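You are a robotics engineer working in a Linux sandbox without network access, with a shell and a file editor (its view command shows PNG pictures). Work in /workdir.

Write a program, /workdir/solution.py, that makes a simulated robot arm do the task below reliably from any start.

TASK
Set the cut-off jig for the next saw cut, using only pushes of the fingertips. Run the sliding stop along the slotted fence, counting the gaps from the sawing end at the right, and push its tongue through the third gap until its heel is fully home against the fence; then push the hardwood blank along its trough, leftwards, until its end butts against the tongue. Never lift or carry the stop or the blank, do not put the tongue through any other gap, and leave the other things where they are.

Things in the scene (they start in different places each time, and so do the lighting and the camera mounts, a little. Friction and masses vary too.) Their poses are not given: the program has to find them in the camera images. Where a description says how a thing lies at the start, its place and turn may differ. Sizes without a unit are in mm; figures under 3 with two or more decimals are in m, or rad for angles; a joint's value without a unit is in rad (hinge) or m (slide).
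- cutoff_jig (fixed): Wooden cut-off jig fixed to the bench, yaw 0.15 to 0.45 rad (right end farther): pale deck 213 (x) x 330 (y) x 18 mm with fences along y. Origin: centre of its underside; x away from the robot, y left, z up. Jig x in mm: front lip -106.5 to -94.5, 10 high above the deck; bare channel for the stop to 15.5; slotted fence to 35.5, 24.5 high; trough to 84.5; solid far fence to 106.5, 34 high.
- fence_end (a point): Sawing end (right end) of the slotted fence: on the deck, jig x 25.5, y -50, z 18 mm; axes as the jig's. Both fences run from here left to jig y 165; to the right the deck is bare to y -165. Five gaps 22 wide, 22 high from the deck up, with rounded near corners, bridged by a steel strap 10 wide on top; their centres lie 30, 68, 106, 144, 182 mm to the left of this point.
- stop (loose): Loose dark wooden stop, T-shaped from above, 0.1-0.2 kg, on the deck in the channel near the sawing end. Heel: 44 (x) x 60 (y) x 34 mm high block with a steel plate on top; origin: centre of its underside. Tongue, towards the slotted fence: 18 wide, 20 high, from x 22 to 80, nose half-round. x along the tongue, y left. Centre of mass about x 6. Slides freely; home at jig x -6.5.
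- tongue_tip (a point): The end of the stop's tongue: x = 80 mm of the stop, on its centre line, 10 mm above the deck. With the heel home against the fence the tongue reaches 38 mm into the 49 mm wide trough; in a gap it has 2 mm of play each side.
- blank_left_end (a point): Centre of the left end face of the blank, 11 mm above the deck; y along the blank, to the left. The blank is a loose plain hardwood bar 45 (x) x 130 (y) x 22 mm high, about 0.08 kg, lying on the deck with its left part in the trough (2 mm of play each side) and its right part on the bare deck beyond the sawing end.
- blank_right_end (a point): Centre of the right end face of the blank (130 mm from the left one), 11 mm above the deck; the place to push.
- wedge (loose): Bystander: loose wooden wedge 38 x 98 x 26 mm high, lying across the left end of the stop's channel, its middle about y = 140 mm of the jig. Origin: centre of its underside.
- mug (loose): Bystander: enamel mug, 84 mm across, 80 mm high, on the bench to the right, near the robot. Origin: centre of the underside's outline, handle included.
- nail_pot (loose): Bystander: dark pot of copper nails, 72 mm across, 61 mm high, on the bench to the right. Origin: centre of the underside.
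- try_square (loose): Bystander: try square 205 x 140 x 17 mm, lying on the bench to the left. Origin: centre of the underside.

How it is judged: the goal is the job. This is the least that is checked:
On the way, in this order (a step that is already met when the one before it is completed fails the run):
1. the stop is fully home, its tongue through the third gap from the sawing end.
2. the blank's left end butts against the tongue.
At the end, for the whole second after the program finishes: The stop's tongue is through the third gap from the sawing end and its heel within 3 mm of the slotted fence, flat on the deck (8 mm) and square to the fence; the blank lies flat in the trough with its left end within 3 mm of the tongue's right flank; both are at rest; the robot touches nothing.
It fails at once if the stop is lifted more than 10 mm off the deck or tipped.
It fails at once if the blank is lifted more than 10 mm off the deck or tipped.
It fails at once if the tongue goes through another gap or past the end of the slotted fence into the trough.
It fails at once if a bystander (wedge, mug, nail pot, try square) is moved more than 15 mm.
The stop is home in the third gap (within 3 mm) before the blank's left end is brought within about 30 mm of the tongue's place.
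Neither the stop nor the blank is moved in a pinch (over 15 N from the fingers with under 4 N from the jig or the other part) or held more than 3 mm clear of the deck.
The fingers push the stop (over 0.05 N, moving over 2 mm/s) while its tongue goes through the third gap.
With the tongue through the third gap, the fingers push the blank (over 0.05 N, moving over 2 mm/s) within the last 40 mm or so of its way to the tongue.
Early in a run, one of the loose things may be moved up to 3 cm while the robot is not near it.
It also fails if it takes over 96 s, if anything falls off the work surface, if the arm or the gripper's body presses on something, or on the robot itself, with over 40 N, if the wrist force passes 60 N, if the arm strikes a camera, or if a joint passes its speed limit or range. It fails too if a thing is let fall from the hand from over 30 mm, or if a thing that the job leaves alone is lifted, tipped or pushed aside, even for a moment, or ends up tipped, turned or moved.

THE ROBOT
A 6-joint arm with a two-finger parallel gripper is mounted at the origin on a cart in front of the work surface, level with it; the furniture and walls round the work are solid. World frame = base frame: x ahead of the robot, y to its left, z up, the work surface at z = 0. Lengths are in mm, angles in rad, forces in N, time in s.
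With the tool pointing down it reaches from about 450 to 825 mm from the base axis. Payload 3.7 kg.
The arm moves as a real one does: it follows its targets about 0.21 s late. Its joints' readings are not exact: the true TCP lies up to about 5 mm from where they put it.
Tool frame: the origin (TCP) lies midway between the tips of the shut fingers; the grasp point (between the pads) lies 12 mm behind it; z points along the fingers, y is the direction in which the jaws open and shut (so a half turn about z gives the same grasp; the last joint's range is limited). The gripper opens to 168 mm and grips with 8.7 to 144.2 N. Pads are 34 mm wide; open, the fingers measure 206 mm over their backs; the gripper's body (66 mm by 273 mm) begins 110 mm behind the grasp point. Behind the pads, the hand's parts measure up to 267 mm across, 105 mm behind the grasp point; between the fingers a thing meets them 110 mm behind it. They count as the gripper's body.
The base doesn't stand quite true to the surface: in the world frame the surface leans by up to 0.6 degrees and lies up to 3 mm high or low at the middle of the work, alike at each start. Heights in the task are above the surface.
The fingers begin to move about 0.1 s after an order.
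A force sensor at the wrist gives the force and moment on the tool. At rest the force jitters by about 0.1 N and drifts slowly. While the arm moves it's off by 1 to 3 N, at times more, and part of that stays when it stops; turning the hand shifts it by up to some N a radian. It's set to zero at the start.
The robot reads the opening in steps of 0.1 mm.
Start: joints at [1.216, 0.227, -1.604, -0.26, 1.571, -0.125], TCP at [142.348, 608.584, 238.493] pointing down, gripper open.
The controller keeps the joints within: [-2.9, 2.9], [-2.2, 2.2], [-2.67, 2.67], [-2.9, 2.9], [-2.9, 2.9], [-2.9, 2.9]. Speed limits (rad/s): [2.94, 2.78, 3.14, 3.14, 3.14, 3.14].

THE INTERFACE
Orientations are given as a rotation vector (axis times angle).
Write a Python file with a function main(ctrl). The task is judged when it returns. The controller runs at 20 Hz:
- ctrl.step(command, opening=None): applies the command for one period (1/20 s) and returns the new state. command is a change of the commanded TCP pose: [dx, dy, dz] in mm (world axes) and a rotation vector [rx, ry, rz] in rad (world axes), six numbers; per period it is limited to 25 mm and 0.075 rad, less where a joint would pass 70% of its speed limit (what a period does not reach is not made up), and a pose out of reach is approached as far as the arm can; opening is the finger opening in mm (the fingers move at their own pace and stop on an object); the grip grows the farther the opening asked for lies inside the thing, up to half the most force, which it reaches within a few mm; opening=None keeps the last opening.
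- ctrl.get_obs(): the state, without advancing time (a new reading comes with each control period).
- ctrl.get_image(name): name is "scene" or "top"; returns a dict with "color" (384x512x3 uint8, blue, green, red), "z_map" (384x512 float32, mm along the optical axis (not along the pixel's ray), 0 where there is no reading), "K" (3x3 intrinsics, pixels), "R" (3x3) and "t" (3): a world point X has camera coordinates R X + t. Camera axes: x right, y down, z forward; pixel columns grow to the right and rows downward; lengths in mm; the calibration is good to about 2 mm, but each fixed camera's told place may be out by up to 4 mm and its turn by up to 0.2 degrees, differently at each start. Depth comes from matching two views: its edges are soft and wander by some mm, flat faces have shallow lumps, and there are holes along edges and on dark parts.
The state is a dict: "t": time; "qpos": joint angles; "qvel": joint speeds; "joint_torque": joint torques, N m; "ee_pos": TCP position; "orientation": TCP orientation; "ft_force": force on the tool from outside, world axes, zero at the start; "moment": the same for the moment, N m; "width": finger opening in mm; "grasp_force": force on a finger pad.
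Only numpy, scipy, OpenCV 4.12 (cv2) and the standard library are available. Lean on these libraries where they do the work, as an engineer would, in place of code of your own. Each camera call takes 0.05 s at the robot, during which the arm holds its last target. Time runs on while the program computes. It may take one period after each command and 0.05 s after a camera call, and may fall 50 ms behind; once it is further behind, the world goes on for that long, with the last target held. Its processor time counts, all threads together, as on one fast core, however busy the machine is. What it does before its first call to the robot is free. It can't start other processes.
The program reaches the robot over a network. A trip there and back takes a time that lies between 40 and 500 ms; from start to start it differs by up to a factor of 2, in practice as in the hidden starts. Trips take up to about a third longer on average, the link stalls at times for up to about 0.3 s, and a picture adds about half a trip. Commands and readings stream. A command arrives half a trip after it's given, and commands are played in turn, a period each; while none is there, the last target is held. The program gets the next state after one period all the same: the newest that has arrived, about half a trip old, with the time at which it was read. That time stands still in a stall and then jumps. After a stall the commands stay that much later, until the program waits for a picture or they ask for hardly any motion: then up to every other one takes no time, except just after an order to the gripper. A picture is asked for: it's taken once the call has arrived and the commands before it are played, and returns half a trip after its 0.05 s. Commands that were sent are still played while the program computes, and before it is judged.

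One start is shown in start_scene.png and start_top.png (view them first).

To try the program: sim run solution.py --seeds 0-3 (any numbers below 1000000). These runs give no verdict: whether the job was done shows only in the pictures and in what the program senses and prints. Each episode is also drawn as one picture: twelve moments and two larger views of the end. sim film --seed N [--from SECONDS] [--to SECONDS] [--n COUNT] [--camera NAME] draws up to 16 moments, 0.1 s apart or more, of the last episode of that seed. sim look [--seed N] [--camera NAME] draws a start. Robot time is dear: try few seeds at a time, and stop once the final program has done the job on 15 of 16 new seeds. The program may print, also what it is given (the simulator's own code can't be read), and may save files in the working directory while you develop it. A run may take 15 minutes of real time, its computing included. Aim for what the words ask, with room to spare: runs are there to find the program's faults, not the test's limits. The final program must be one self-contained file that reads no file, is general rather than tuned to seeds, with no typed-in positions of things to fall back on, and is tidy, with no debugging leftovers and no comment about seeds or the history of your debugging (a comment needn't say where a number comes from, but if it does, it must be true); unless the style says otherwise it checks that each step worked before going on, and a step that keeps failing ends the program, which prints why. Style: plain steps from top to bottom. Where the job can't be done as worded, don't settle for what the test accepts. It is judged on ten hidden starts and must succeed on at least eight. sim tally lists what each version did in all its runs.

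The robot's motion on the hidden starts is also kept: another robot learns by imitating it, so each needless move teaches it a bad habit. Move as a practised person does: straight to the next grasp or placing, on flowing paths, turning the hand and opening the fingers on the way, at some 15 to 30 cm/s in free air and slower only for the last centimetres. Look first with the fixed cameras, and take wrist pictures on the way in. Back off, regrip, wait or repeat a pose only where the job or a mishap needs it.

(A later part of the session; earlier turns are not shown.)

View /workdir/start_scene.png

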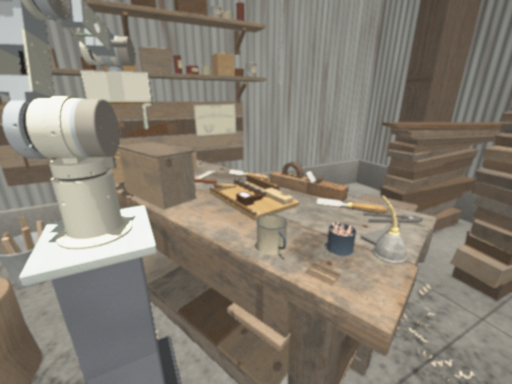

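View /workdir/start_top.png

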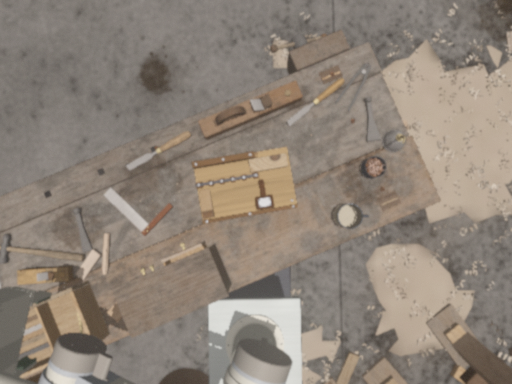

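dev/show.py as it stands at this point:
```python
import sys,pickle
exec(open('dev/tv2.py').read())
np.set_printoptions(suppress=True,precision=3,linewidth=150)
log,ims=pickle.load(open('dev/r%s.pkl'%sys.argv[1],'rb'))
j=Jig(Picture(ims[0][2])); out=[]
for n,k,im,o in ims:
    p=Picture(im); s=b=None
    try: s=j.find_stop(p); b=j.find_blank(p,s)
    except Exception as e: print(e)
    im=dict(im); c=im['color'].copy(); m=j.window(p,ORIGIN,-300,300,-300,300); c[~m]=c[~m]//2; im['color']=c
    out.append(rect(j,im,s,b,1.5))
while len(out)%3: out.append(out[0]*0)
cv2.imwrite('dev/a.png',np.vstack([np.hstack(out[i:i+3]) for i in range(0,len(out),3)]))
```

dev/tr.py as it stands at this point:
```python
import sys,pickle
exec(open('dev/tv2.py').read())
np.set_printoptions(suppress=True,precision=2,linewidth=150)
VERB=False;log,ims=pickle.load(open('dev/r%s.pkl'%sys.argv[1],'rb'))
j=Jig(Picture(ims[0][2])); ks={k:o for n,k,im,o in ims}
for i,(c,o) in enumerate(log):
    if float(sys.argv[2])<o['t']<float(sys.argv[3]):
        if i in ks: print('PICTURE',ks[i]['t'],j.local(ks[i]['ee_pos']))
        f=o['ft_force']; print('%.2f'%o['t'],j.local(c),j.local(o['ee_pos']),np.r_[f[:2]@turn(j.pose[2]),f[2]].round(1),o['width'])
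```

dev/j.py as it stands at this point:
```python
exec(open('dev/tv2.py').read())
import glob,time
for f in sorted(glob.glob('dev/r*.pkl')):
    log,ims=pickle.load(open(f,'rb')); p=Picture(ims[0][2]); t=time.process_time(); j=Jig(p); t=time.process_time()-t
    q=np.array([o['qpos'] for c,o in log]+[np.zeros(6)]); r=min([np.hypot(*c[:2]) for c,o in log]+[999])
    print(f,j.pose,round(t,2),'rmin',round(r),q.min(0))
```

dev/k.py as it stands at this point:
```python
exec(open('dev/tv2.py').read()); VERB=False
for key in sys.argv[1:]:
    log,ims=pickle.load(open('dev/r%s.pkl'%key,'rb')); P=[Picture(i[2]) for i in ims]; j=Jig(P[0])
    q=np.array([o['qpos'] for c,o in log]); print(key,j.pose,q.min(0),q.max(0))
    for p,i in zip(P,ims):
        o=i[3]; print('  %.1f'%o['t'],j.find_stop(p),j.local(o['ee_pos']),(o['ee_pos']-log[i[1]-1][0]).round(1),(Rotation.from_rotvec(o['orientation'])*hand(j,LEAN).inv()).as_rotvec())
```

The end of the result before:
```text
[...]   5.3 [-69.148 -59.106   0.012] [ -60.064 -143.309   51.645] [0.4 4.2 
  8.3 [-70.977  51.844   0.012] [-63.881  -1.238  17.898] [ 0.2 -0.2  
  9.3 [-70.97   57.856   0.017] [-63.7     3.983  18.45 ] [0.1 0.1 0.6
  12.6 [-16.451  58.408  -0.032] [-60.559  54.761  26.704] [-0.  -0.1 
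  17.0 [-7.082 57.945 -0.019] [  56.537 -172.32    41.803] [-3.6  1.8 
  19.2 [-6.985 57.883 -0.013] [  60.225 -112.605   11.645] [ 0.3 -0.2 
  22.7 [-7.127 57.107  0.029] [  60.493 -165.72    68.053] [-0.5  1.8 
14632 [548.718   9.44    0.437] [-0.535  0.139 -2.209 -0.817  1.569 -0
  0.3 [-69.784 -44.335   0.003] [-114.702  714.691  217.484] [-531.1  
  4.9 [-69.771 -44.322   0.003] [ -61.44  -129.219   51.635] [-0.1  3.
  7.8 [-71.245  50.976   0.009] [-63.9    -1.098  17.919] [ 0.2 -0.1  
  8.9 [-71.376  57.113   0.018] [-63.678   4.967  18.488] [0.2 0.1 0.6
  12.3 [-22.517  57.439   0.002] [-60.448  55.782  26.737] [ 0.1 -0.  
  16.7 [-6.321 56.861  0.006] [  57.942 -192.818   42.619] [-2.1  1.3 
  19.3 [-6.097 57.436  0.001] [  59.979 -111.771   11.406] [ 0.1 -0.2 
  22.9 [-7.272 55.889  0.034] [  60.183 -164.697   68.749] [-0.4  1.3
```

```bash
cd /workdir; sim run solution.py --seeds 200-203; sim run solution.py --seeds 204-207
```

```text
seed 200: ran (24.96 s, 0.15 s of it while the program computed)
  peaks (forces smoothed over 0.04 s; joint_speed as a share of its limit): {'wrist_N': 29.32, 'joint_speed': 0.21}
  printed:
    Jig set. By the camera: heel 0.9 mm from the fence and 0.013 rad off square, blank -1.1 mm from the tongue.
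seed 201: ran (23.63 s, 0.12 s of it while the program computed)
  peaks (forces smoothed over 0.04 s; joint_speed as a share of its limit): {'wrist_N': 16.44, 'joint_speed': 0.19}
  printed:
    Jig set. By the camera: heel 0.3 mm from the fence and 0.000 rad off square, blank -0.6 mm from the tongue.
seed 202: ran (23.09 s, 0.17 s of it while the program computed)
  peaks (forces smoothed over 0.04 s; joint_speed as a share of its limit): {'wrist_N': 19.67, 'joint_speed': 0.19}
  printed:
    Jig set. By the camera: heel 0.2 mm from the fence and -0.008 rad off square, blank -1.3 mm from the tongue.
seed 203: ran (23.35 s, 0.19 s of it while the program computed)
  peaks (forces smoothed over 0.04 s; joint_speed as a share of its limit): {'wrist_N': 20.08, 'joint_speed': 0.19}
  printed:
    Jig set. By the camera: heel 0.9 mm from the fence and 0.010 rad off square, blank -0.6 mm from the tongue.
seed 200 drawn, picture: /workdir/pics/film_28_200.png
seed 201 drawn, picture: /workdir/pics/film_28_201.png
seed 202 drawn, picture: /workdir/pics/film_28_202.png
seed 203 drawn, picture: /workdir/pics/film_28_203.png
4 run
seed 204: ran (24.17 s, 0.14 s of it while the program computed)
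  peaks (forces smoothed over 0.04 s; joint_speed as a share of its limit): {'wrist_N': 24.13, 'joint_speed': 0.2}
  printed:
    Jig set. By the camera: heel 1.6 mm from the fence and 0.011 rad off square, blank -2.5 mm from the tongue.
seed 205: ran (24.05 s, 0.14 s of it while the program computed)
  peaks (forces smoothed over 0.04 s; joint_speed as a share of its limit): {'wrist_N': 21.27, 'joint_speed': 0.2}
  printed:
    Jig set. By the camera: heel 0.7 mm from the fence and -0.010 rad off square, blank -2.0 mm from the tongue.
seed 206: ran (23.26 s, 0.13 s of it while the program computed)
  peaks (forces smoothed over 0.04 s; joint_speed as a share of its limit): {'wrist_N': 17.3, 'joint_speed': 0.19}
  printed:
    Jig set. By the camera: heel 0.3 mm from the fence and 0.005 rad off square, blank 1.0 mm from the tongue.
seed 207: ran (25.6 s, 0.2 s of it while the program computed)
  peaks (forces smoothed over 0.04 s; joint_speed as a share of its limit): {'wrist_N': 20.29, 'joint_speed': 0.2}
  printed:
    Jig set. By the camera: heel 0.5 mm from the fence and 0.016 rad off square, blank 0.7 mm from the tongue.
seed 204 drawn, picture: /workdir/pics/film_32_204.png
seed 205 drawn, picture: /workdir/pics/film_32_205.png
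seed 206 drawn, picture: /workdir/pics/film_32_206.png
seed 207 drawn, picture: /workdir/pics/film_32_207.png
4 run
```

```bash
cd /workdir; sim run dev/run.py --seeds 204,206 | tee dev/out; for k in $(grep -oP 'log \K\d+' dev/out); do python3 dev/k.py $k | cut -c1-70; python3 dev/show.py $k | grep fit | head -1; cp dev/a.png dev/s_$k.png; python3 dev/tr.py $k 13.4 22.5 | awk 'NR%3==0 || /PICT/' | cut -c1-90; done; ls dev/s_*; python3 -c "
import cv2,glob,numpy as np
cv2.imwrite('dev/b.png',np.vstack([np.hstack([a[420:840,1230:],a[840:,:1230]]) for a in map(cv2.imread,sorted(glob.glob('dev/s_*')))]))"
```

View /workdir/dev/b.png

View /workdir/pics/film_32_204.png

```text
seed 204: ran (23.96 s, 0.21 s of it while the program computed)
  peaks (forces smoothed over 0.04 s; joint_speed as a share of its limit): {'wrist_N': 25.34, 'joint_speed': 0.2}
  printed:
    Jig set. By the camera: heel 1.7 mm from the fence and 0.012 rad off square, blank -2.5 mm from the tongue.
    log 37360
seed 206: ran (23.32 s, 0.19 s of it while the program computed)
  peaks (forces smoothed over 0.04 s; joint_speed as a share of its limit): {'wrist_N': 17.3, 'joint_speed': 0.19}
  printed:
    Jig set. By the camera: heel 0.3 mm from the fence and 0.005 rad off square, blank 1.0 mm from the tongue.
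    log 47914
seed 204 drawn, picture: /workdir/pics/film_34_204.png
seed 206 drawn, picture: /workdir/pics/film_34_206.png
2 run
37360 [554.983 -23.515   0.218] [-0.646  0.111 -2.31  -0.831  1.569 -0
  0.3 [-71.041 -54.238  -0.011] [-266.231  706.226  217.487] [-505.1  
  4.9 [-70.938 -54.555  -0.002] [ -63.167 -137.815   51.836] [-0.1  4.
  7.8 [-71.921  42.727   0.005] [-63.904  -1.108  17.965] [ 0.1 -0.2  
  9.0 [-71.812  56.694   0.012] [-63.768  13.149  18.458] [0.1 0.  0.5
  12.4 [-18.7    57.602   0.006] [-60.439  64.057  26.786] [ 0.1 -0.  
  16.6 [-7.555 57.709 -0.004] [  56.786 -157.62    42.48 ] [-2.7  2.2 
  18.5 [-7.507 57.684 -0.003] [  59.954 -111.685   11.441] [ 0.  -0.2 
  22.5 [-8.229 56.498  0.051] [  60.313 -154.894   68.651] [ 0.   1.7 
   fit [-1.727 -3.226  0.008] 0.7583681016414552 3072 5
13.53 [-49.19  64.06  26.79] [-49.83  64.19  27.39] [-0.3 -0.  -0.3] 0.438
13.68 [-48.96  64.06  26.79] [-49.55  64.17  27.38] [-0.4  0.   0.1] 0.438
13.82 [-48.74  64.06  26.79] [-49.3   64.19  27.36] [-0.5 -0.   0.3] 0.438
13.97 [-48.51  64.06  26.79] [-49.07  64.2   27.35] [-0.8 -0.1  0.5] 0.438
14.12 [-48.29  64.06  26.79] [-48.91  64.22  27.31] [-2.5 -0.   2.5] 0.438
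14.27 [-48.06  64.06  26.79] [-48.81  64.25  27.27] [-6.1  0.1  5.7] 0.438
14.42 [-48.51  64.06  26.92] [-48.73  64.29  27.24] [-10.    0.2  10.2] 0.438
14.57 [-56.62  63.9   28.87] [-48.67  64.32  27.22] [-14.2   0.5  14.4] 0.438
14.72 [-61.31  57.77  33.1 ] [-48.61  64.36  27.19] [-17.9   0.5  18.7] 0.438
14.87 [-60.39  41.15  41.45] [-49.13  64.56  27.43] [0.8 0.2 0. ] 0.438
15.02 [-56.77  15.66  52.38] [-55.17  64.55  29.14] [-0.4  0.8 -0.7] 0.438
15.17 [-44.93 -12.56  57.07] [-59.86  57.66  33.96] [-0.5  1.3 -0.8] 0.438
15.33 [-23.53 -44.31  54.7 ] [-59.55  38.67  42.72] [-1.6  1.1 -0. ] 0.438
15.47 [  0.42 -78.01  51.02] [-54.43  14.8   52.31] [-1.9 -0.6  0.8] 0.438
15.59 [  23.73 -110.81   47.42] [-45.96  -6.7   57.34] [-2.2  0.6 -0. ] 0.438
15.78 [  41.7  -136.08   44.66] [-22.44 -46.65  56.45] [-0.4 -1.1  1.9] 0.438
15.93 [  53.29 -152.39   42.87] [ -0.04 -79.25  52.41] [ 1.7 -0.3  0.5] 0.438
16.08 [  58.21 -159.31   42.11] [  21.82 -110.3    48.41] [-0.2 -0.9  0.4] 0.438
PICTURE 16.55 [  56.79 -157.62   42.48]
16.59 [  58.89 -160.26   41.39] [  57.51 -158.44   42.7 ] [ 0.2 -0.4 -0.1] 0.438
16.74 [  58.03 -158.89   32.47] [  58.76 -160.09   43.45] [ 0.2 -0.1  0.3] 0.438
16.88 [  56.49 -156.05   16.57] [  59.   -160.38   43.2 ] [ 0.1 -0.3 -0.1] 0.438
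17.04 [  55.95 -149.43   11.01] [  60.02 -160.73   41.59] [ 0.3 -0.4  1.5] 0.438
17.18 [  56.15 -142.04   11.  ] [  58.82 -158.97   31.47] [1.  0.6 0.6] 0.438
17.32 [  57.08 -133.93   11.  ] [  56.15 -155.23   18.01] [ 1.1 -0.5 -1.2] 0.438
17.48 [  58.41 -123.68   11.  ] [  55.46 -148.61   11.51] [-0.1 -0.8 -0.3] 0.438
17.63 [  59.69 -113.86   11.  ] [  56.4  -141.95   11.57] [-0.3 -1.4 -0.1] 0.438
17.80 [  60.   -111.45   11.  ] [  57.59 -132.8    11.93] [ 0.1 -0.7  0.4] 0.438
17.94 [  60.   -111.45   11.  ] [  58.75 -123.42   11.8 ] [-0.3  0.   0.1] 0.438
18.10 [  60.   -111.45   11.  ] [  59.89 -114.58   11.72] [0.1 0.3 0.4] 0.438
PICTURE 18.5167 [  59.95 -111.68   11.44]
18.62 [  59.99 -109.65   11.07] [  59.99 -111.53   11.46] [-0.  -0.5  0.1] 0.438
18.77 [  59.98 -105.59   11.22] [  60.03 -111.37   11.46] [-0.  -0.6 -0.1] 0.438
18.92 [  59.96 -101.54   11.37] [  60.02 -111.02   11.46] [-0.  -0.9 -0.1] 0.438
19.03 [ 59.95 -99.66  11.44] [  59.96 -109.24   11.47] [ 0.2 -0.4 -0.4] 0.438
19.21 [ 59.95 -99.43  11.44] [  60.09 -105.31   11.76] [ 0.  -1.  -0.2] 0.438
19.36 [ 59.95 -99.21  11.44] [  60.11 -101.64   11.93] [-0.2 -0.3  0.1] 0.438
19.52 [ 59.95 -98.98  11.44] [ 60.17 -99.8   12.07] [-0.2 -0.  -0.1] 0.438
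19.66 [ 59.95 -98.76  11.44] [ 60.11 -99.5   12.01] [-0.1 -0.4  0.4] 0.438
19.78 [ 59.95 -98.53  11.44] [ 60.05 -99.29  11.98] [-0.1 -0.5  0.4] 0.438
19.95 [ 59.95 -98.31  11.44] [ 60.04 -98.95  11.96] [-0.3 -0.6  0.5] 0.438
20.12 [ 59.95 -98.08  11.44] [ 60.03 -98.65  11.95] [-0.3 -0.6  0.4] 0.438
20.27 [ 59.95 -97.86  11.44] [ 60.03 -98.4   11.95] [-0.2 -0.7  0.5] 0.438
20.42 [ 59.95 -97.63  11.44] [ 60.03 -98.17  11.95] [-0.2 -0.5  0.4] 0.438
20.57 [ 59.95 -97.41  11.44] [ 60.04 -97.95  11.95] [-0.3 -0.6  0.4] 0.438
20.72 [ 59.95 -97.18  11.44] [ 60.03 -97.75  11.96] [-0.3 -1.1  0.3] 0.438
20.87 [ 59.95 -96.96  11.44] [ 60.02 -97.63  11.98] [-0.4 -2.3 -0.2] 0.438
21.02 [ 59.95 -96.73  11.44] [ 60.02 -97.45  12.  ] [-0.4 -2.6 -0.2] 0.438
21.17 [ 59.95 -96.51  11.44] [ 60.04 -97.17  12.  ] [-0.1 -2.7 -0.2] 0.438
21.32 [  59.95 -101.88   12.42] [ 60.04 -96.93  12.  ] [-0.2 -3.  -0.3] 0.438
21.47 [  59.95 -114.67   19.27] [ 60.02 -96.79  12.02] [-0.3 -3.6 -0.1] 0.438
21.61 [  59.95 -128.57   35.99] [ 60.   -96.79  12.04] [-0.  -3.  -0.1] 0.438
21.76 [  59.95 -142.64   53.12] [  60.33 -100.63   13.52] [ 0.9  0.7 -0.2] 0.438
21.91 [  59.95 -153.03   65.77] [  59.54 -112.4    19.23] [ 0.3  0.3 -1.9] 0.438
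22.07 [  59.95 -156.51   70.  ] [  60.17 -127.71   35.73] [ 0.3 -0.4  0. ] 0.438
47914 [ 514.472 -150.339    0.251] [-0.82   0.082 -2.187 -0.838  1.568
  0.3 [-68.632 -59.274   0.034] [-172.033  827.412  217.483] [-469.5  
  5.4 [-68.751 -59.25    0.022] [ -60.226 -143.708   51.632] [0.5 3.7 
  8.4 [-70.434  44.534   0.02 ] [-63.954  -1.032  17.872] [ 0.1 -0.1  
  9.6 [-70.991  56.921   0.029] [-63.807  11.469  18.348] [0.1 0.1 0.5
  12.9 [-22.8    57.18    0.003] [-60.535  62.31   26.719] [-0.  -0.1 
  17.4 [-6.773 57.936  0.007] [  57.271 -153.065   41.511] [-2.9  2.4 
  19.3 [-6.706 58.058  0.01 ] [  59.915 -110.659   11.321] [-0.1 -0.1 
  21.8 [-6.8   58.196  0.012] [  60.071 -156.406   68.195] [-0.3  1.7 
   fit [-1.07   1.987  0.001] 0.7304362544038334 3013 4
13.52 [-46.08  62.31  26.72] [-54.77  62.41  26.8 ] [0.3 0.3 0.1] 0.438
13.67 [-45.86  62.31  26.72] [-50.9   62.36  26.98] [-0.1  0.4 -0.5] 0.438
13.82 [-45.63  62.31  26.72] [-47.36  62.48  27.08] [0.2 0.1 0.3] 0.438
13.97 [-45.41  62.31  26.72] [-46.3   62.53  27.14] [-0.1 -0.1 -0.4] 0.438
14.08 [-45.18  62.31  26.72] [-45.94  62.44  27.27] [ 0.   0.1 -0.4] 0.438
14.26 [-44.96  62.31  26.72] [-45.59  62.39  27.3 ] [-0.3 -0.1 -0.1] 0.438
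14.40 [-44.73  62.31  26.72] [-45.35  62.42  27.28] [-0.2 -0.1  0.2] 0.438
14.56 [-44.51  62.31  26.72] [-45.1   62.44  27.27] [-0.3 -0.1  0.3] 0.438
14.72 [-44.28  62.31  26.72] [-44.85  62.46  27.26] [-0.5 -0.3  0.4] 0.438
14.83 [-44.06  62.31  26.72] [-44.69  62.46  27.25] [-0.8 -0.   0.8] 0.438
15.03 [-43.83  62.31  26.72] [-44.56  62.47  27.21] [-3.9  0.1  3.5] 0.438
15.17 [-43.61  62.31  26.72] [-44.49  62.49  27.18] [-7.3  0.5  6.7] 0.438
15.30 [-48.81  62.31  27.94] [-44.46  62.47  27.16] [-9.4  1.2  9.5] 0.438
15.47 [-56.12  59.42  31.14] [-44.42  62.46  27.13] [-12.2   2.2  13.2] 0.438
15.61 [-56.58  46.81  37.75] [-44.45  62.46  27.12] [-8.9  0.6  9. ] 0.438
15.74 [-54.73  24.43  48.6 ] [-46.9   63.09  27.88] [ 0.5  0.4 -0.4] 0.438
15.92 [-46.53  -2.52  56.01] [-54.22  59.2   32.03] [-1.   1.9  0.1] 0.438
16.06 [-29.17 -31.92  56.11] [-55.62  47.39  38.42] [ 0.4  1.4 -0.7] 0.438
16.21 [ -5.62 -64.9   52.36] [-53.52  26.08  47.73] [-0.5 -0.4 -0.6] 0.438
16.33 [ 17.97 -97.93  48.61] [-48.08   4.83  54.27] [-1.4  1.  -0.2] 0.438
16.52 [  37.53 -125.32   45.5 ] [-29.83 -31.    56.59] [1.  0.3 1.5] 0.438
16.68 [  50.91 -144.05   43.37] [ -7.29 -64.14  53.07] [ 0.2 -0.1 -0. ] 0.438
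16.82 [  58.06 -154.08   42.23] [ 15.12 -95.64  48.94] [ 1.1  1.2 -0.6] 0.438
PICTURE 17.35 [  57.27 -153.06   41.51]
17.52 [  59.67 -155.47   36.43] [  59.1  -155.77   43.17] [0.3 0.  0.3] 0.438
17.66 [  60.15 -153.72   20.67] [  59.42 -156.19   43.25] [0.3 0.1 0.3] 0.438
17.82 [  60.43 -148.82   11.51] [  60.11 -156.51   42.33] [0.2 0.1 0.7] 0.438
17.98 [  60.44 -141.12   11.  ] [  60.99 -156.17   35.24] [-0.1  0.3  1.5] 0.438
18.10 [  60.35 -133.53   11.  ] [  60.18 -153.21   22.02] [ 0.5  0.6 -0.5] 0.438
18.27 [  60.19 -123.14   11.  ] [  59.6  -147.03   11.57] [ 1.2 -0.4  0. ] 0.438
18.42 [  60.04 -113.06   11.  ] [  60.34 -141.24   11.28] [ 0.7 -0.3  0.1] 0.438
18.57 [  60.   -110.57   11.  ] [  60.67 -133.76   12.04] [ 0.5 -0.9 -0.1] 0.438
18.72 [  60.   -110.57   11.  ] [  60.5  -124.03   11.92] [-0.1 -0.6  0.5] 0.438
18.87 [  60.   -110.57   11.  ] [  60.44 -114.89   11.88] [ 0.1  0.4 -0.1] 0.438
PICTURE 19.3333 [  59.91 -110.66   11.32]
19.43 [  59.98 -108.55   11.06] [  59.96 -110.53   11.37] [ 0.4 -0.1 -0.1] 0.438
19.57 [  59.95 -104.17   11.18] [  60.03 -110.44   11.45] [ 0.3 -0.2 -0.2] 0.438
19.73 [ 59.92 -99.83  11.3 ] [  60.04 -110.08   11.46] [ 0.4 -0.6  0.1] 0.438
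19.88 [ 59.91 -99.08  11.32] [  59.96 -107.34   11.48] [ 0.1 -0.3 -0.1] 0.438
20.02 [ 59.91 -98.86  11.32] [  60.09 -103.62   11.75] [ 0.2 -0.   0. ] 0.438
20.18 [ 59.91 -98.63  11.32] [  60.18 -100.27   11.98] [ 0.2 -0.1  0.2] 0.438
20.33 [ 59.91 -98.41  11.32] [ 60.14 -99.52  12.14] [ 0.7 -2.8 -0.1] 0.438
20.48 [ 59.91 -98.18  11.32] [ 59.93 -99.51  12.13] [ 1.4 -4.9 -0.1] 0.438
20.63 [  59.91 -100.49   11.78] [ 59.89 -99.49  12.27] [ 1.5 -6.4 -0.2] 0.438
20.78 [  59.91 -111.85   15.54] [ 59.87 -99.48  12.38] [ 1.6 -7.2 -0.1] 0.438
20.92 [  59.91 -125.52   30.33] [ 59.85 -99.48  12.45] [ 1.7 -7.2 -0.1] 0.438
21.07 [  59.91 -139.58   47.44] [  60.19 -100.27   12.73] [ 0.2  1.1 -0.8] 0.438
21.23 [  59.91 -151.95   62.5 ] [  60.03 -111.28   17.53] [-0.2 -0.3 -0.4] 0.438
21.35 [  59.91 -157.6    69.39] [  59.58 -121.89   26.63] [ 1.2  0.2 -0.7] 0.438
dev/s_37360.png
dev/s_47914.png
```

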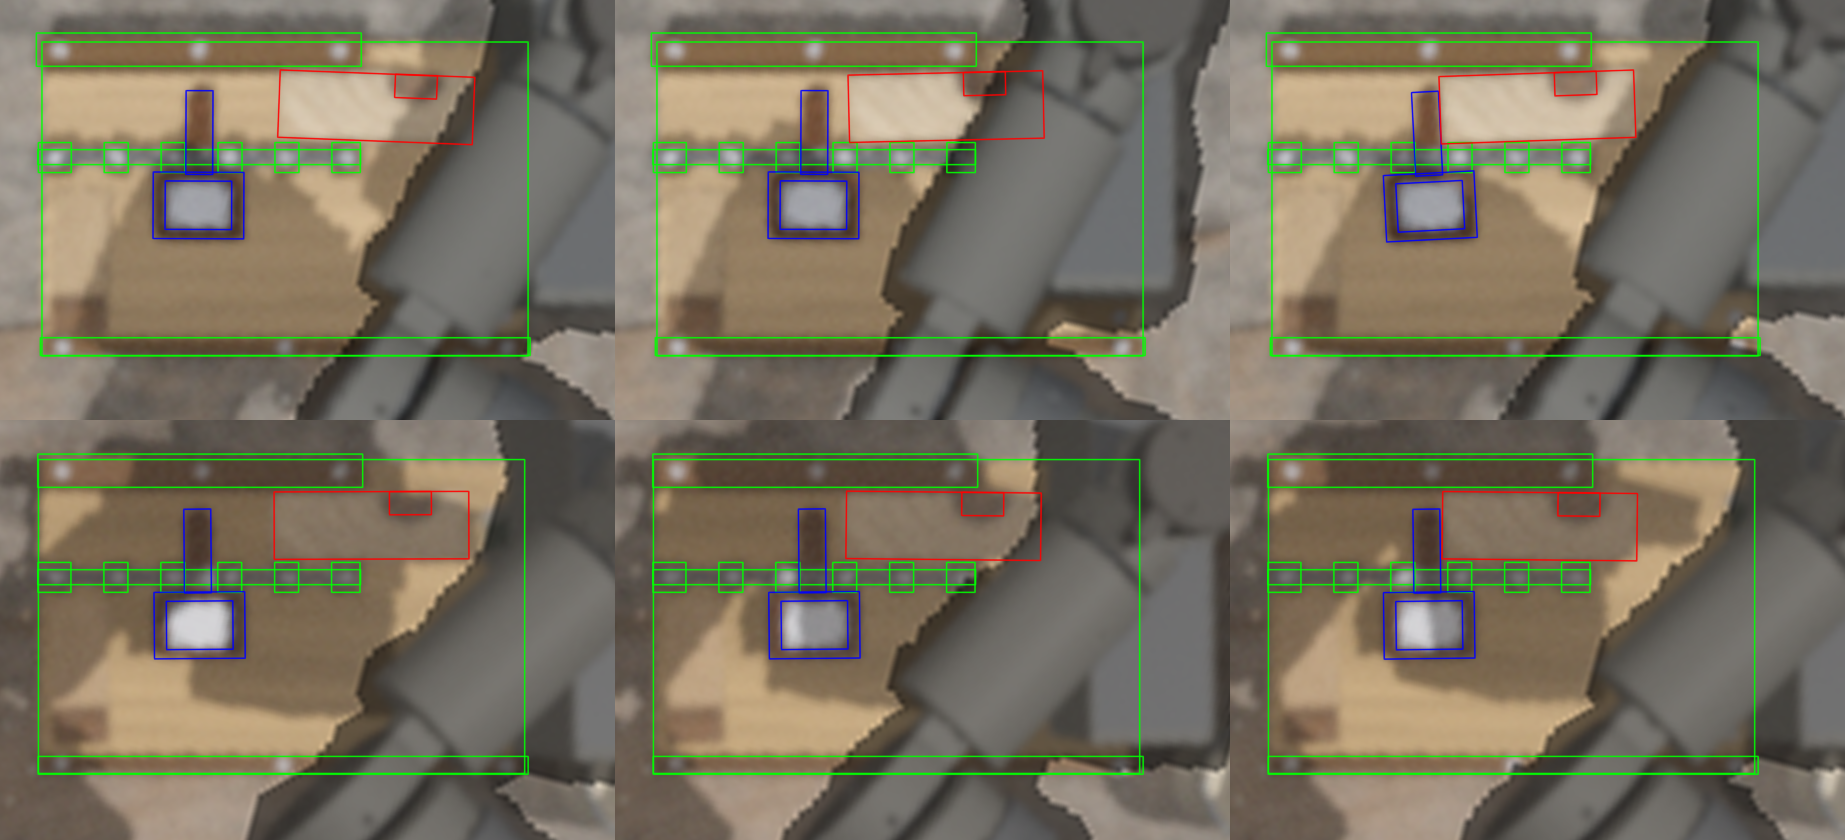

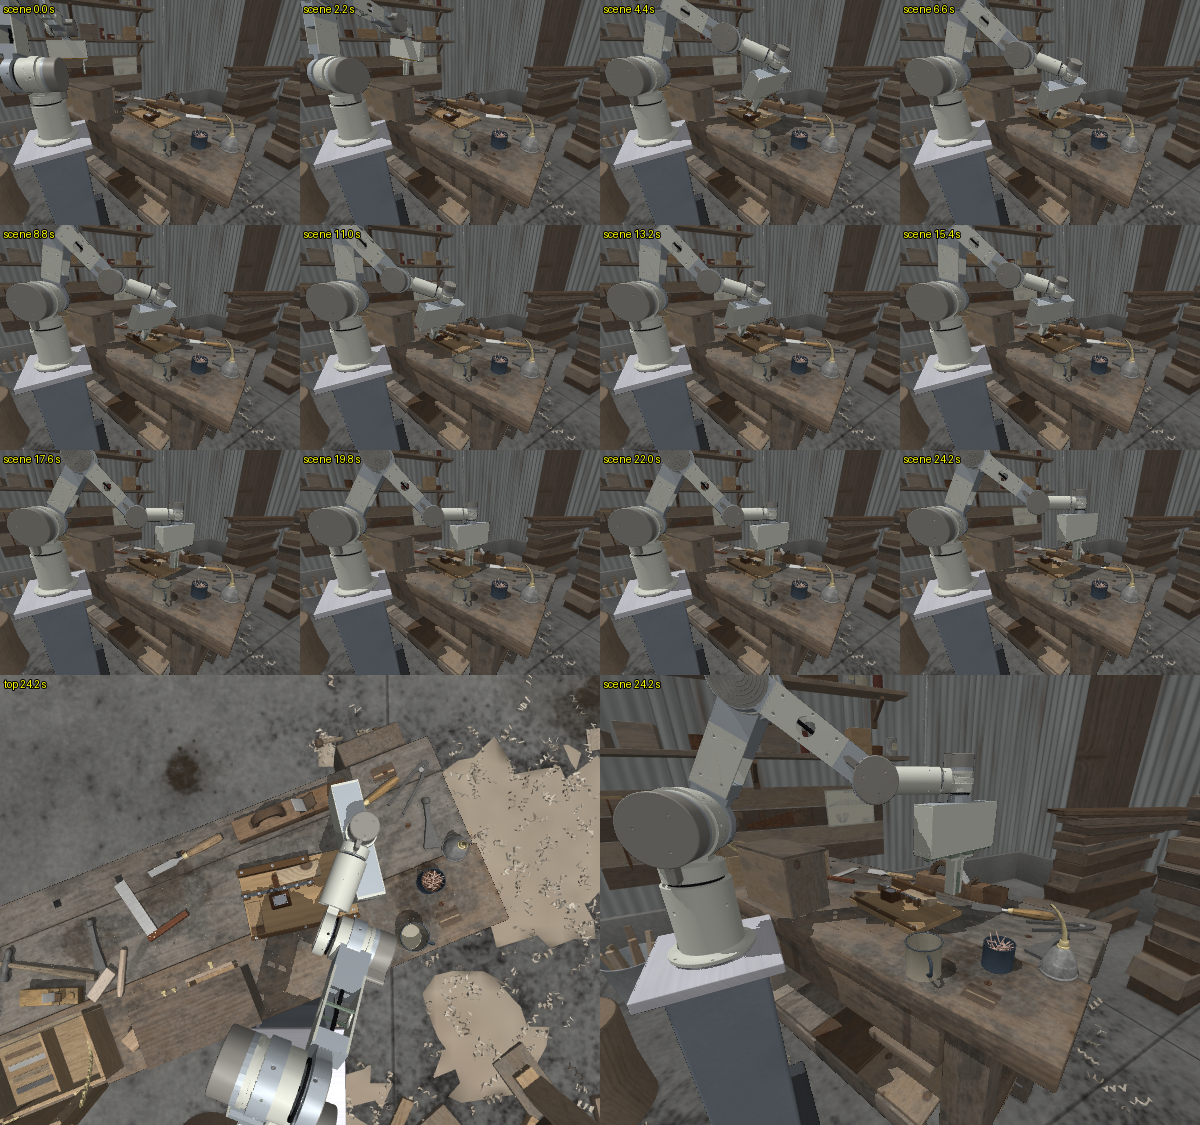

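```bash
cd /workdir; sim run solution.py --seeds 208-211; sim run solution.py --seeds 212-215; sim tally
```

```text
seed 208: ran (24.17 s, 0.16 s of it while the program computed)
  peaks (forces smoothed over 0.04 s; joint_speed as a share of its limit): {'wrist_N': 22.62, 'joint_speed': 0.2}
  printed:
    Jig set. By the camera: heel 0.3 mm from the fence and -0.013 rad off square, blank -1.0 mm from the tongue.
seed 209: ran (23.36 s, 0.17 s of it while the program computed)
  peaks (forces smoothed over 0.04 s; joint_speed as a share of its limit): {'wrist_N': 26.0, 'joint_speed': 0.2}
  printed:
    Jig set. By the camera: heel -0.3 mm from the fence and 0.002 rad off square, blank 0.2 mm from the tongue.
seed 210: ran (24.1 s, 0.2 s of it while the program computed)
  peaks (forces smoothed over 0.04 s; joint_speed as a share of its limit): {'wrist_N': 17.25, 'joint_speed': 0.2}
  printed:
    Jig set. By the camera: heel 0.4 mm from the fence and -0.003 rad off square, blank -1.2 mm from the tongue.
seed 211: ran (23.6 s, 0.17 s of it while the program computed)
  peaks (forces smoothed over 0.04 s; joint_speed as a share of its limit): {'wrist_N': 15.94, 'joint_speed': 0.19}
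  printed:
    Jig set. By the camera: heel -0.1 mm from the fence and -0.009 rad off square, blank -1.2 mm from the tongue.
seed 208 drawn, picture: /workdir/pics/film_38_208.png
seed 209 drawn, picture: /workdir/pics/film_38_209.png
seed 210 drawn, picture: /workdir/pics/film_38_210.png
seed 211 drawn, picture: /workdir/pics/film_38_211.png
4 run
seed 212: ran (23.51 s, 0.16 s of it while the program computed)
  peaks (forces smoothed over 0.04 s; joint_speed as a share of its limit): {'wrist_N': 20.23, 'joint_speed': 0.19}
  printed:
    Gave up: the blank has stopped short of the tongue.
seed 213: ran (23.89 s, 0.18 s of it while the program computed)
  peaks (forces smoothed over 0.04 s; joint_speed as a share of its limit): {'wrist_N': 28.75, 'joint_speed': 0.2}
  printed:
    Jig set. By the camera: heel 0.1 mm from the fence and -0.006 rad off square, blank -0.6 mm from the tongue.
seed 214: ran (22.81 s, 0.15 s of it while the program computed)
  peaks (forces smoothed over 0.04 s; joint_speed as a share of its limit): {'wrist_N': 21.76, 'joint_speed': 0.19}
  printed:
    Jig set. By the camera: heel 0.7 mm from the fence and 0.005 rad off square, blank -0.1 mm from the tongue.
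seed 215: ran (24.53 s, 0.2 s of it while the program computed)
  peaks (forces smoothed over 0.04 s; joint_speed as a share of its limit): {'wrist_N': 17.82, 'joint_speed': 0.19}
  printed:
    Jig set. By the camera: heel 0.3 mm from the fence and 0.013 rad off square, blank -1.1 mm from the tongue.
seed 212 drawn, picture: /workdir/pics/film_42_212.png
seed 213 drawn, picture: /workdir/pics/film_42_213.png
seed 214 drawn, picture: /workdir/pics/film_42_214.png
seed 215 drawn, picture: /workdir/pics/film_42_215.png
4 run
version 1, dev/grab.py: 4 runs, on seeds 0-3; peak wrist force 0 N, highest fall 0 mm, largest shift of a thing to be left alone 0 mm
version 2, dev/run.py: 1 runs, on seeds 3; peak wrist force 58 N, highest fall 0 mm, largest shift of a thing to be left alone 0 mm
version 3, dev/run.py: 1 runs, on seeds 3; peak wrist force 7 N, highest fall 0 mm, largest shift of a thing to be left alone 0 mm
version 4, dev/run.py: 3 runs, on seeds 0-2; peak wrist force 60 N, highest fall 0 mm, largest shift of a thing to be left alone 0 mm
version 5, dev/run.py: 4 runs, on seeds 2,4-6; peak wrist force 18 N, highest fall 0 mm, largest shift of a thing to be left alone 0 mm
version 6, solution.py: 4 runs, on seeds 100-103; peak wrist force 14 N, highest fall 0 mm, largest shift of a thing to be left alone 0 mm
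version 7, dev/run.py: 2 runs, on seeds 102-103; peak wrist force 6 N, highest fall 0 mm, largest shift of a thing to be left alone 0 mm
version 8, dev/run.py: 2 runs, on seeds 102-103; peak wrist force 7 N, highest fall 0 mm, largest shift of a thing to be left alone 0 mm
version 9, dev/run.py: 5 runs, on seeds 1,102-103,204,206; peak wrist force 25 N, highest fall 0 mm, largest shift of a thing to be left alone 0 mm
version 10, solution.py as it stands: 16 runs, on seeds 200-215; peak wrist force 29 N, highest fall 0 mm, largest shift of a thing to be left alone 0 mm
```

```bash
cd /workdir; sim run dev/run.py --seeds 212 | tee dev/out; k=$(grep -oP 'log \K\d+' dev/out); python3 dev/show.py $k | tail -10; python3 dev/tr.py $k 18 22 | awk 'NR%2==0 || /PICT/' | cut -c1-90; python3 -c "
import cv2,numpy as np
a=cv2.imread('dev/a.png'); cv2.imwrite('dev/b.png',np.hstack([a[420:840,1230:],a[840:,:1230]]))"
```

View /workdir/dev/b.png

```text
seed 212: ran (23.57 s, 0.21 s of it while the program computed)
  peaks (forces smoothed over 0.04 s; joint_speed as a share of its limit): {'wrist_N': 19.24, 'joint_speed': 0.19}
  printed:
    Gave up: the blank has stopped short of the tongue.
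    log 20085
seed 212 drawn, picture: /workdir/pics/film_43_212.png
1 run
the blank was not found in the top picture
   fit [-6.01  58.316 -0.009] 0.8862484735514813 844 4
   fit [-5.976 58.283 -0.009] 0.8931441616515714 654 2
   fit [ 60.461 -66.192   0.   ] 0.7648232190403228 959 3
   fit [-6.431 57.576 -0.001] 0.8955462331277086 838 4
   fit [-6.408 57.552 -0.005] 0.9232715402602877 654 2
   fit [ 61.589 -31.896   0.024] 0.634561972826543 614 5
   fit [-7.599 57.004  0.02 ] 0.8489303626711591 844 5
   fit [-7.572 56.975  0.018] 0.8663836557976832 666 2
   fit [ 58.556 -23.41   -0.006] 0.5804686350688306 813 5
18.06 [  59.65 -161.65   21.56] [  58.02 -162.62   43.3 ] [-0.7 -0.5 -0.2] 0.438
18.16 [  60.27 -159.84   13.74] [  58.11 -162.61   42.94] [-0.6 -0.5 -0.1] 0.438
18.27 [  60.48 -155.53   11.04] [  58.8  -162.95   41.81] [-0.9 -0.3  0.6] 0.438
18.37 [  60.48 -150.61   11.  ] [  59.95 -163.39   37.76] [-0.7 -1.1  1.1] 0.438
18.47 [  60.45 -145.76   11.  ] [  60.13 -162.44   28.49] [-1.  -0.3  0.8] 0.438
18.57 [  60.39 -140.39   11.  ] [  59.5  -159.92   18.06] [-0.2 -0.3 -1.5] 0.438
18.67 [  60.3  -133.59   11.  ] [  59.3  -156.36   12.15] [-0.9 -0.2 -1.8] 0.438
18.77 [  60.21 -126.79   11.  ] [  59.98 -152.78   11.06] [-0.6 -0.6 -0.3] 0.438
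18.88 [  60.12 -119.99   11.  ] [  60.55 -148.39   11.54] [-0.3 -1.5 -0.1] 0.438
18.95 [  60.03 -113.66   11.  ] [  60.74 -144.93   11.95] [-0.9 -1.5 -0.1] 0.438
19.07 [  60.  -111.3   11. ] [  60.65 -137.68   11.99] [-0.4 -1.6  0.1] 0.438
19.17 [  60.  -111.3   11. ] [  60.58 -131.67   11.9 ] [-0.4 -0.8 -0.1] 0.438
19.27 [  60.  -111.3   11. ] [  60.49 -124.9    11.8 ] [-0.5 -0.5  0.3] 0.438
19.37 [  60.  -111.3   11. ] [  60.41 -118.44   11.74] [-0.6 -0.6  0.4] 0.438
PICTURE 19.85 [  59.95 -111.5    11.34]
19.95 [  59.99 -109.43   11.05] [  59.97 -111.33   11.35] [-0.7 -1.  -0.3] 0.438
20.06 [  59.98 -106.66   11.12] [  60.02 -111.21   11.39] [-0.6 -1.  -0.3] 0.438
20.15 [  59.97 -103.89   11.19] [  60.06 -111.17   11.44] [-0.6 -0.9 -0.3] 0.438
20.24 [  59.96 -101.11   11.26] [  60.08 -111.01   11.46] [-0.3 -0.8 -0.2] 0.438
20.34 [ 59.95 -98.4   11.33] [  60.04 -109.97   11.46] [-0.4 -0.8  0.1] 0.438
20.46 [ 59.95 -97.78  11.34] [  60.   -107.34   11.51] [-0.9 -0.6 -0.2] 0.438
20.55 [ 59.95 -97.63  11.34] [  60.11 -104.92   11.69] [-0.7 -0.6  0. ] 0.438
20.63 [ 59.95 -97.48  11.34] [  60.17 -102.66   11.82] [-0.6 -0.8 -0.2] 0.438
20.76 [ 59.95 -97.33  11.34] [  60.06 -100.28   12.21] [ 0.5 -6.3 -0.4] 0.438
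20.85 [ 59.95 -99.71  11.8 ] [  60.08 -100.23   12.93] [ 0.5 -9.6 -0.5] 0.438
20.96 [  59.95 -106.76   13.33] [  59.9  -100.23   13.17] [  1.  -11.1  -0.5] 0.438
21.06 [  59.95 -115.51   19.29] [  59.82 -100.23   13.23] [  1.2 -12.1  -0.6] 0.438
21.12 [  59.95 -124.74   30.32] [  59.8  -100.23   13.27] [  1.4 -12.2  -0.5] 0.438
21.23 [  59.95 -134.11   41.73] [  59.83 -100.29   13.32] [ 0.5 -7.5 -0.6] 0.438
21.35 [  59.95 -143.48   53.14] [  60.42 -101.68   13.72] [-0.2  0.4 -0.4] 0.438
21.42 [  59.95 -151.17   62.5 ] [  60.36 -105.72   15.16] [-0.   0.4 -0.7] 0.438
21.55 [  59.95 -155.78   68.11] [  59.68 -117.09   22.75] [-0.5 -0.8 -0.9] 0.438
21.63 [  59.95 -157.33   70.  ] [  59.77 -125.17   31.23] [-0.  -0.6 -1.5] 0.438
```

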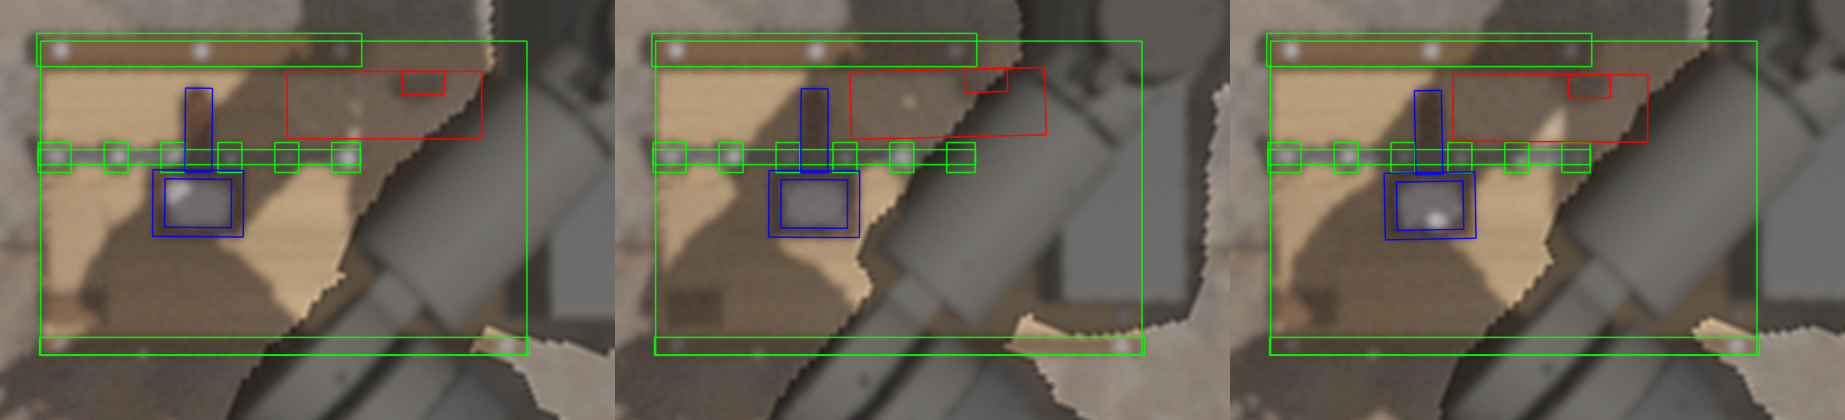

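```bash
cd /workdir; cat > dev/c.py <<'E'
exec(open('dev/tv2.py').read()); VERB=False
for key in '20085 37360 47914 30203 49257 14632'.split():
    log,ims=pickle.load(open('dev/r%s.pkl'%key,'rb')); P=[Picture(i[2]) for i in ims]; j=Jig(P[0])
    dy=j.local(ims[3][3]['ee_pos'])[1]+TO_STOP_SIDE-j.find_stop(P[3])[1]
    y=max(j.local(o['ee_pos'])[1] for c,o in log[ims[6][1]:])
    print(key,'blank end from finger travel %.1f'%(y-dy+17+130),'tongue flank %.1f'%point_on(j.find_stop(P[5]),66,-9)[1])
E
python3 dev/c.py; grep -n "seed\|print\|open(" solution.py; python3 -m py_compile solution.py && echo ok
```

```text
20085 blank end from finger travel 47.8 tongue flank 48.7
37360 blank end from finger travel 48.8 tongue flank 48.4
47914 blank end from finger travel 48.1 tongue flank 49.4
30203 blank end from finger travel 48.4 tongue flank 48.8
49257 blank end from finger travel 47.8 tongue flank 47.7
14632 blank end from finger travel 47.9 tongue flank 48.3
356:        print(f"The {name} has been moved by {shift:.0f} mm; following it.")
438:    print(f"Jig set. By the camera: heel {HOME_X - stop[0]:.1f} mm from the fence and {stop[2]:.3f} rad off square, "
457:        print(f"Gave up: {failure}.")
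ok
```

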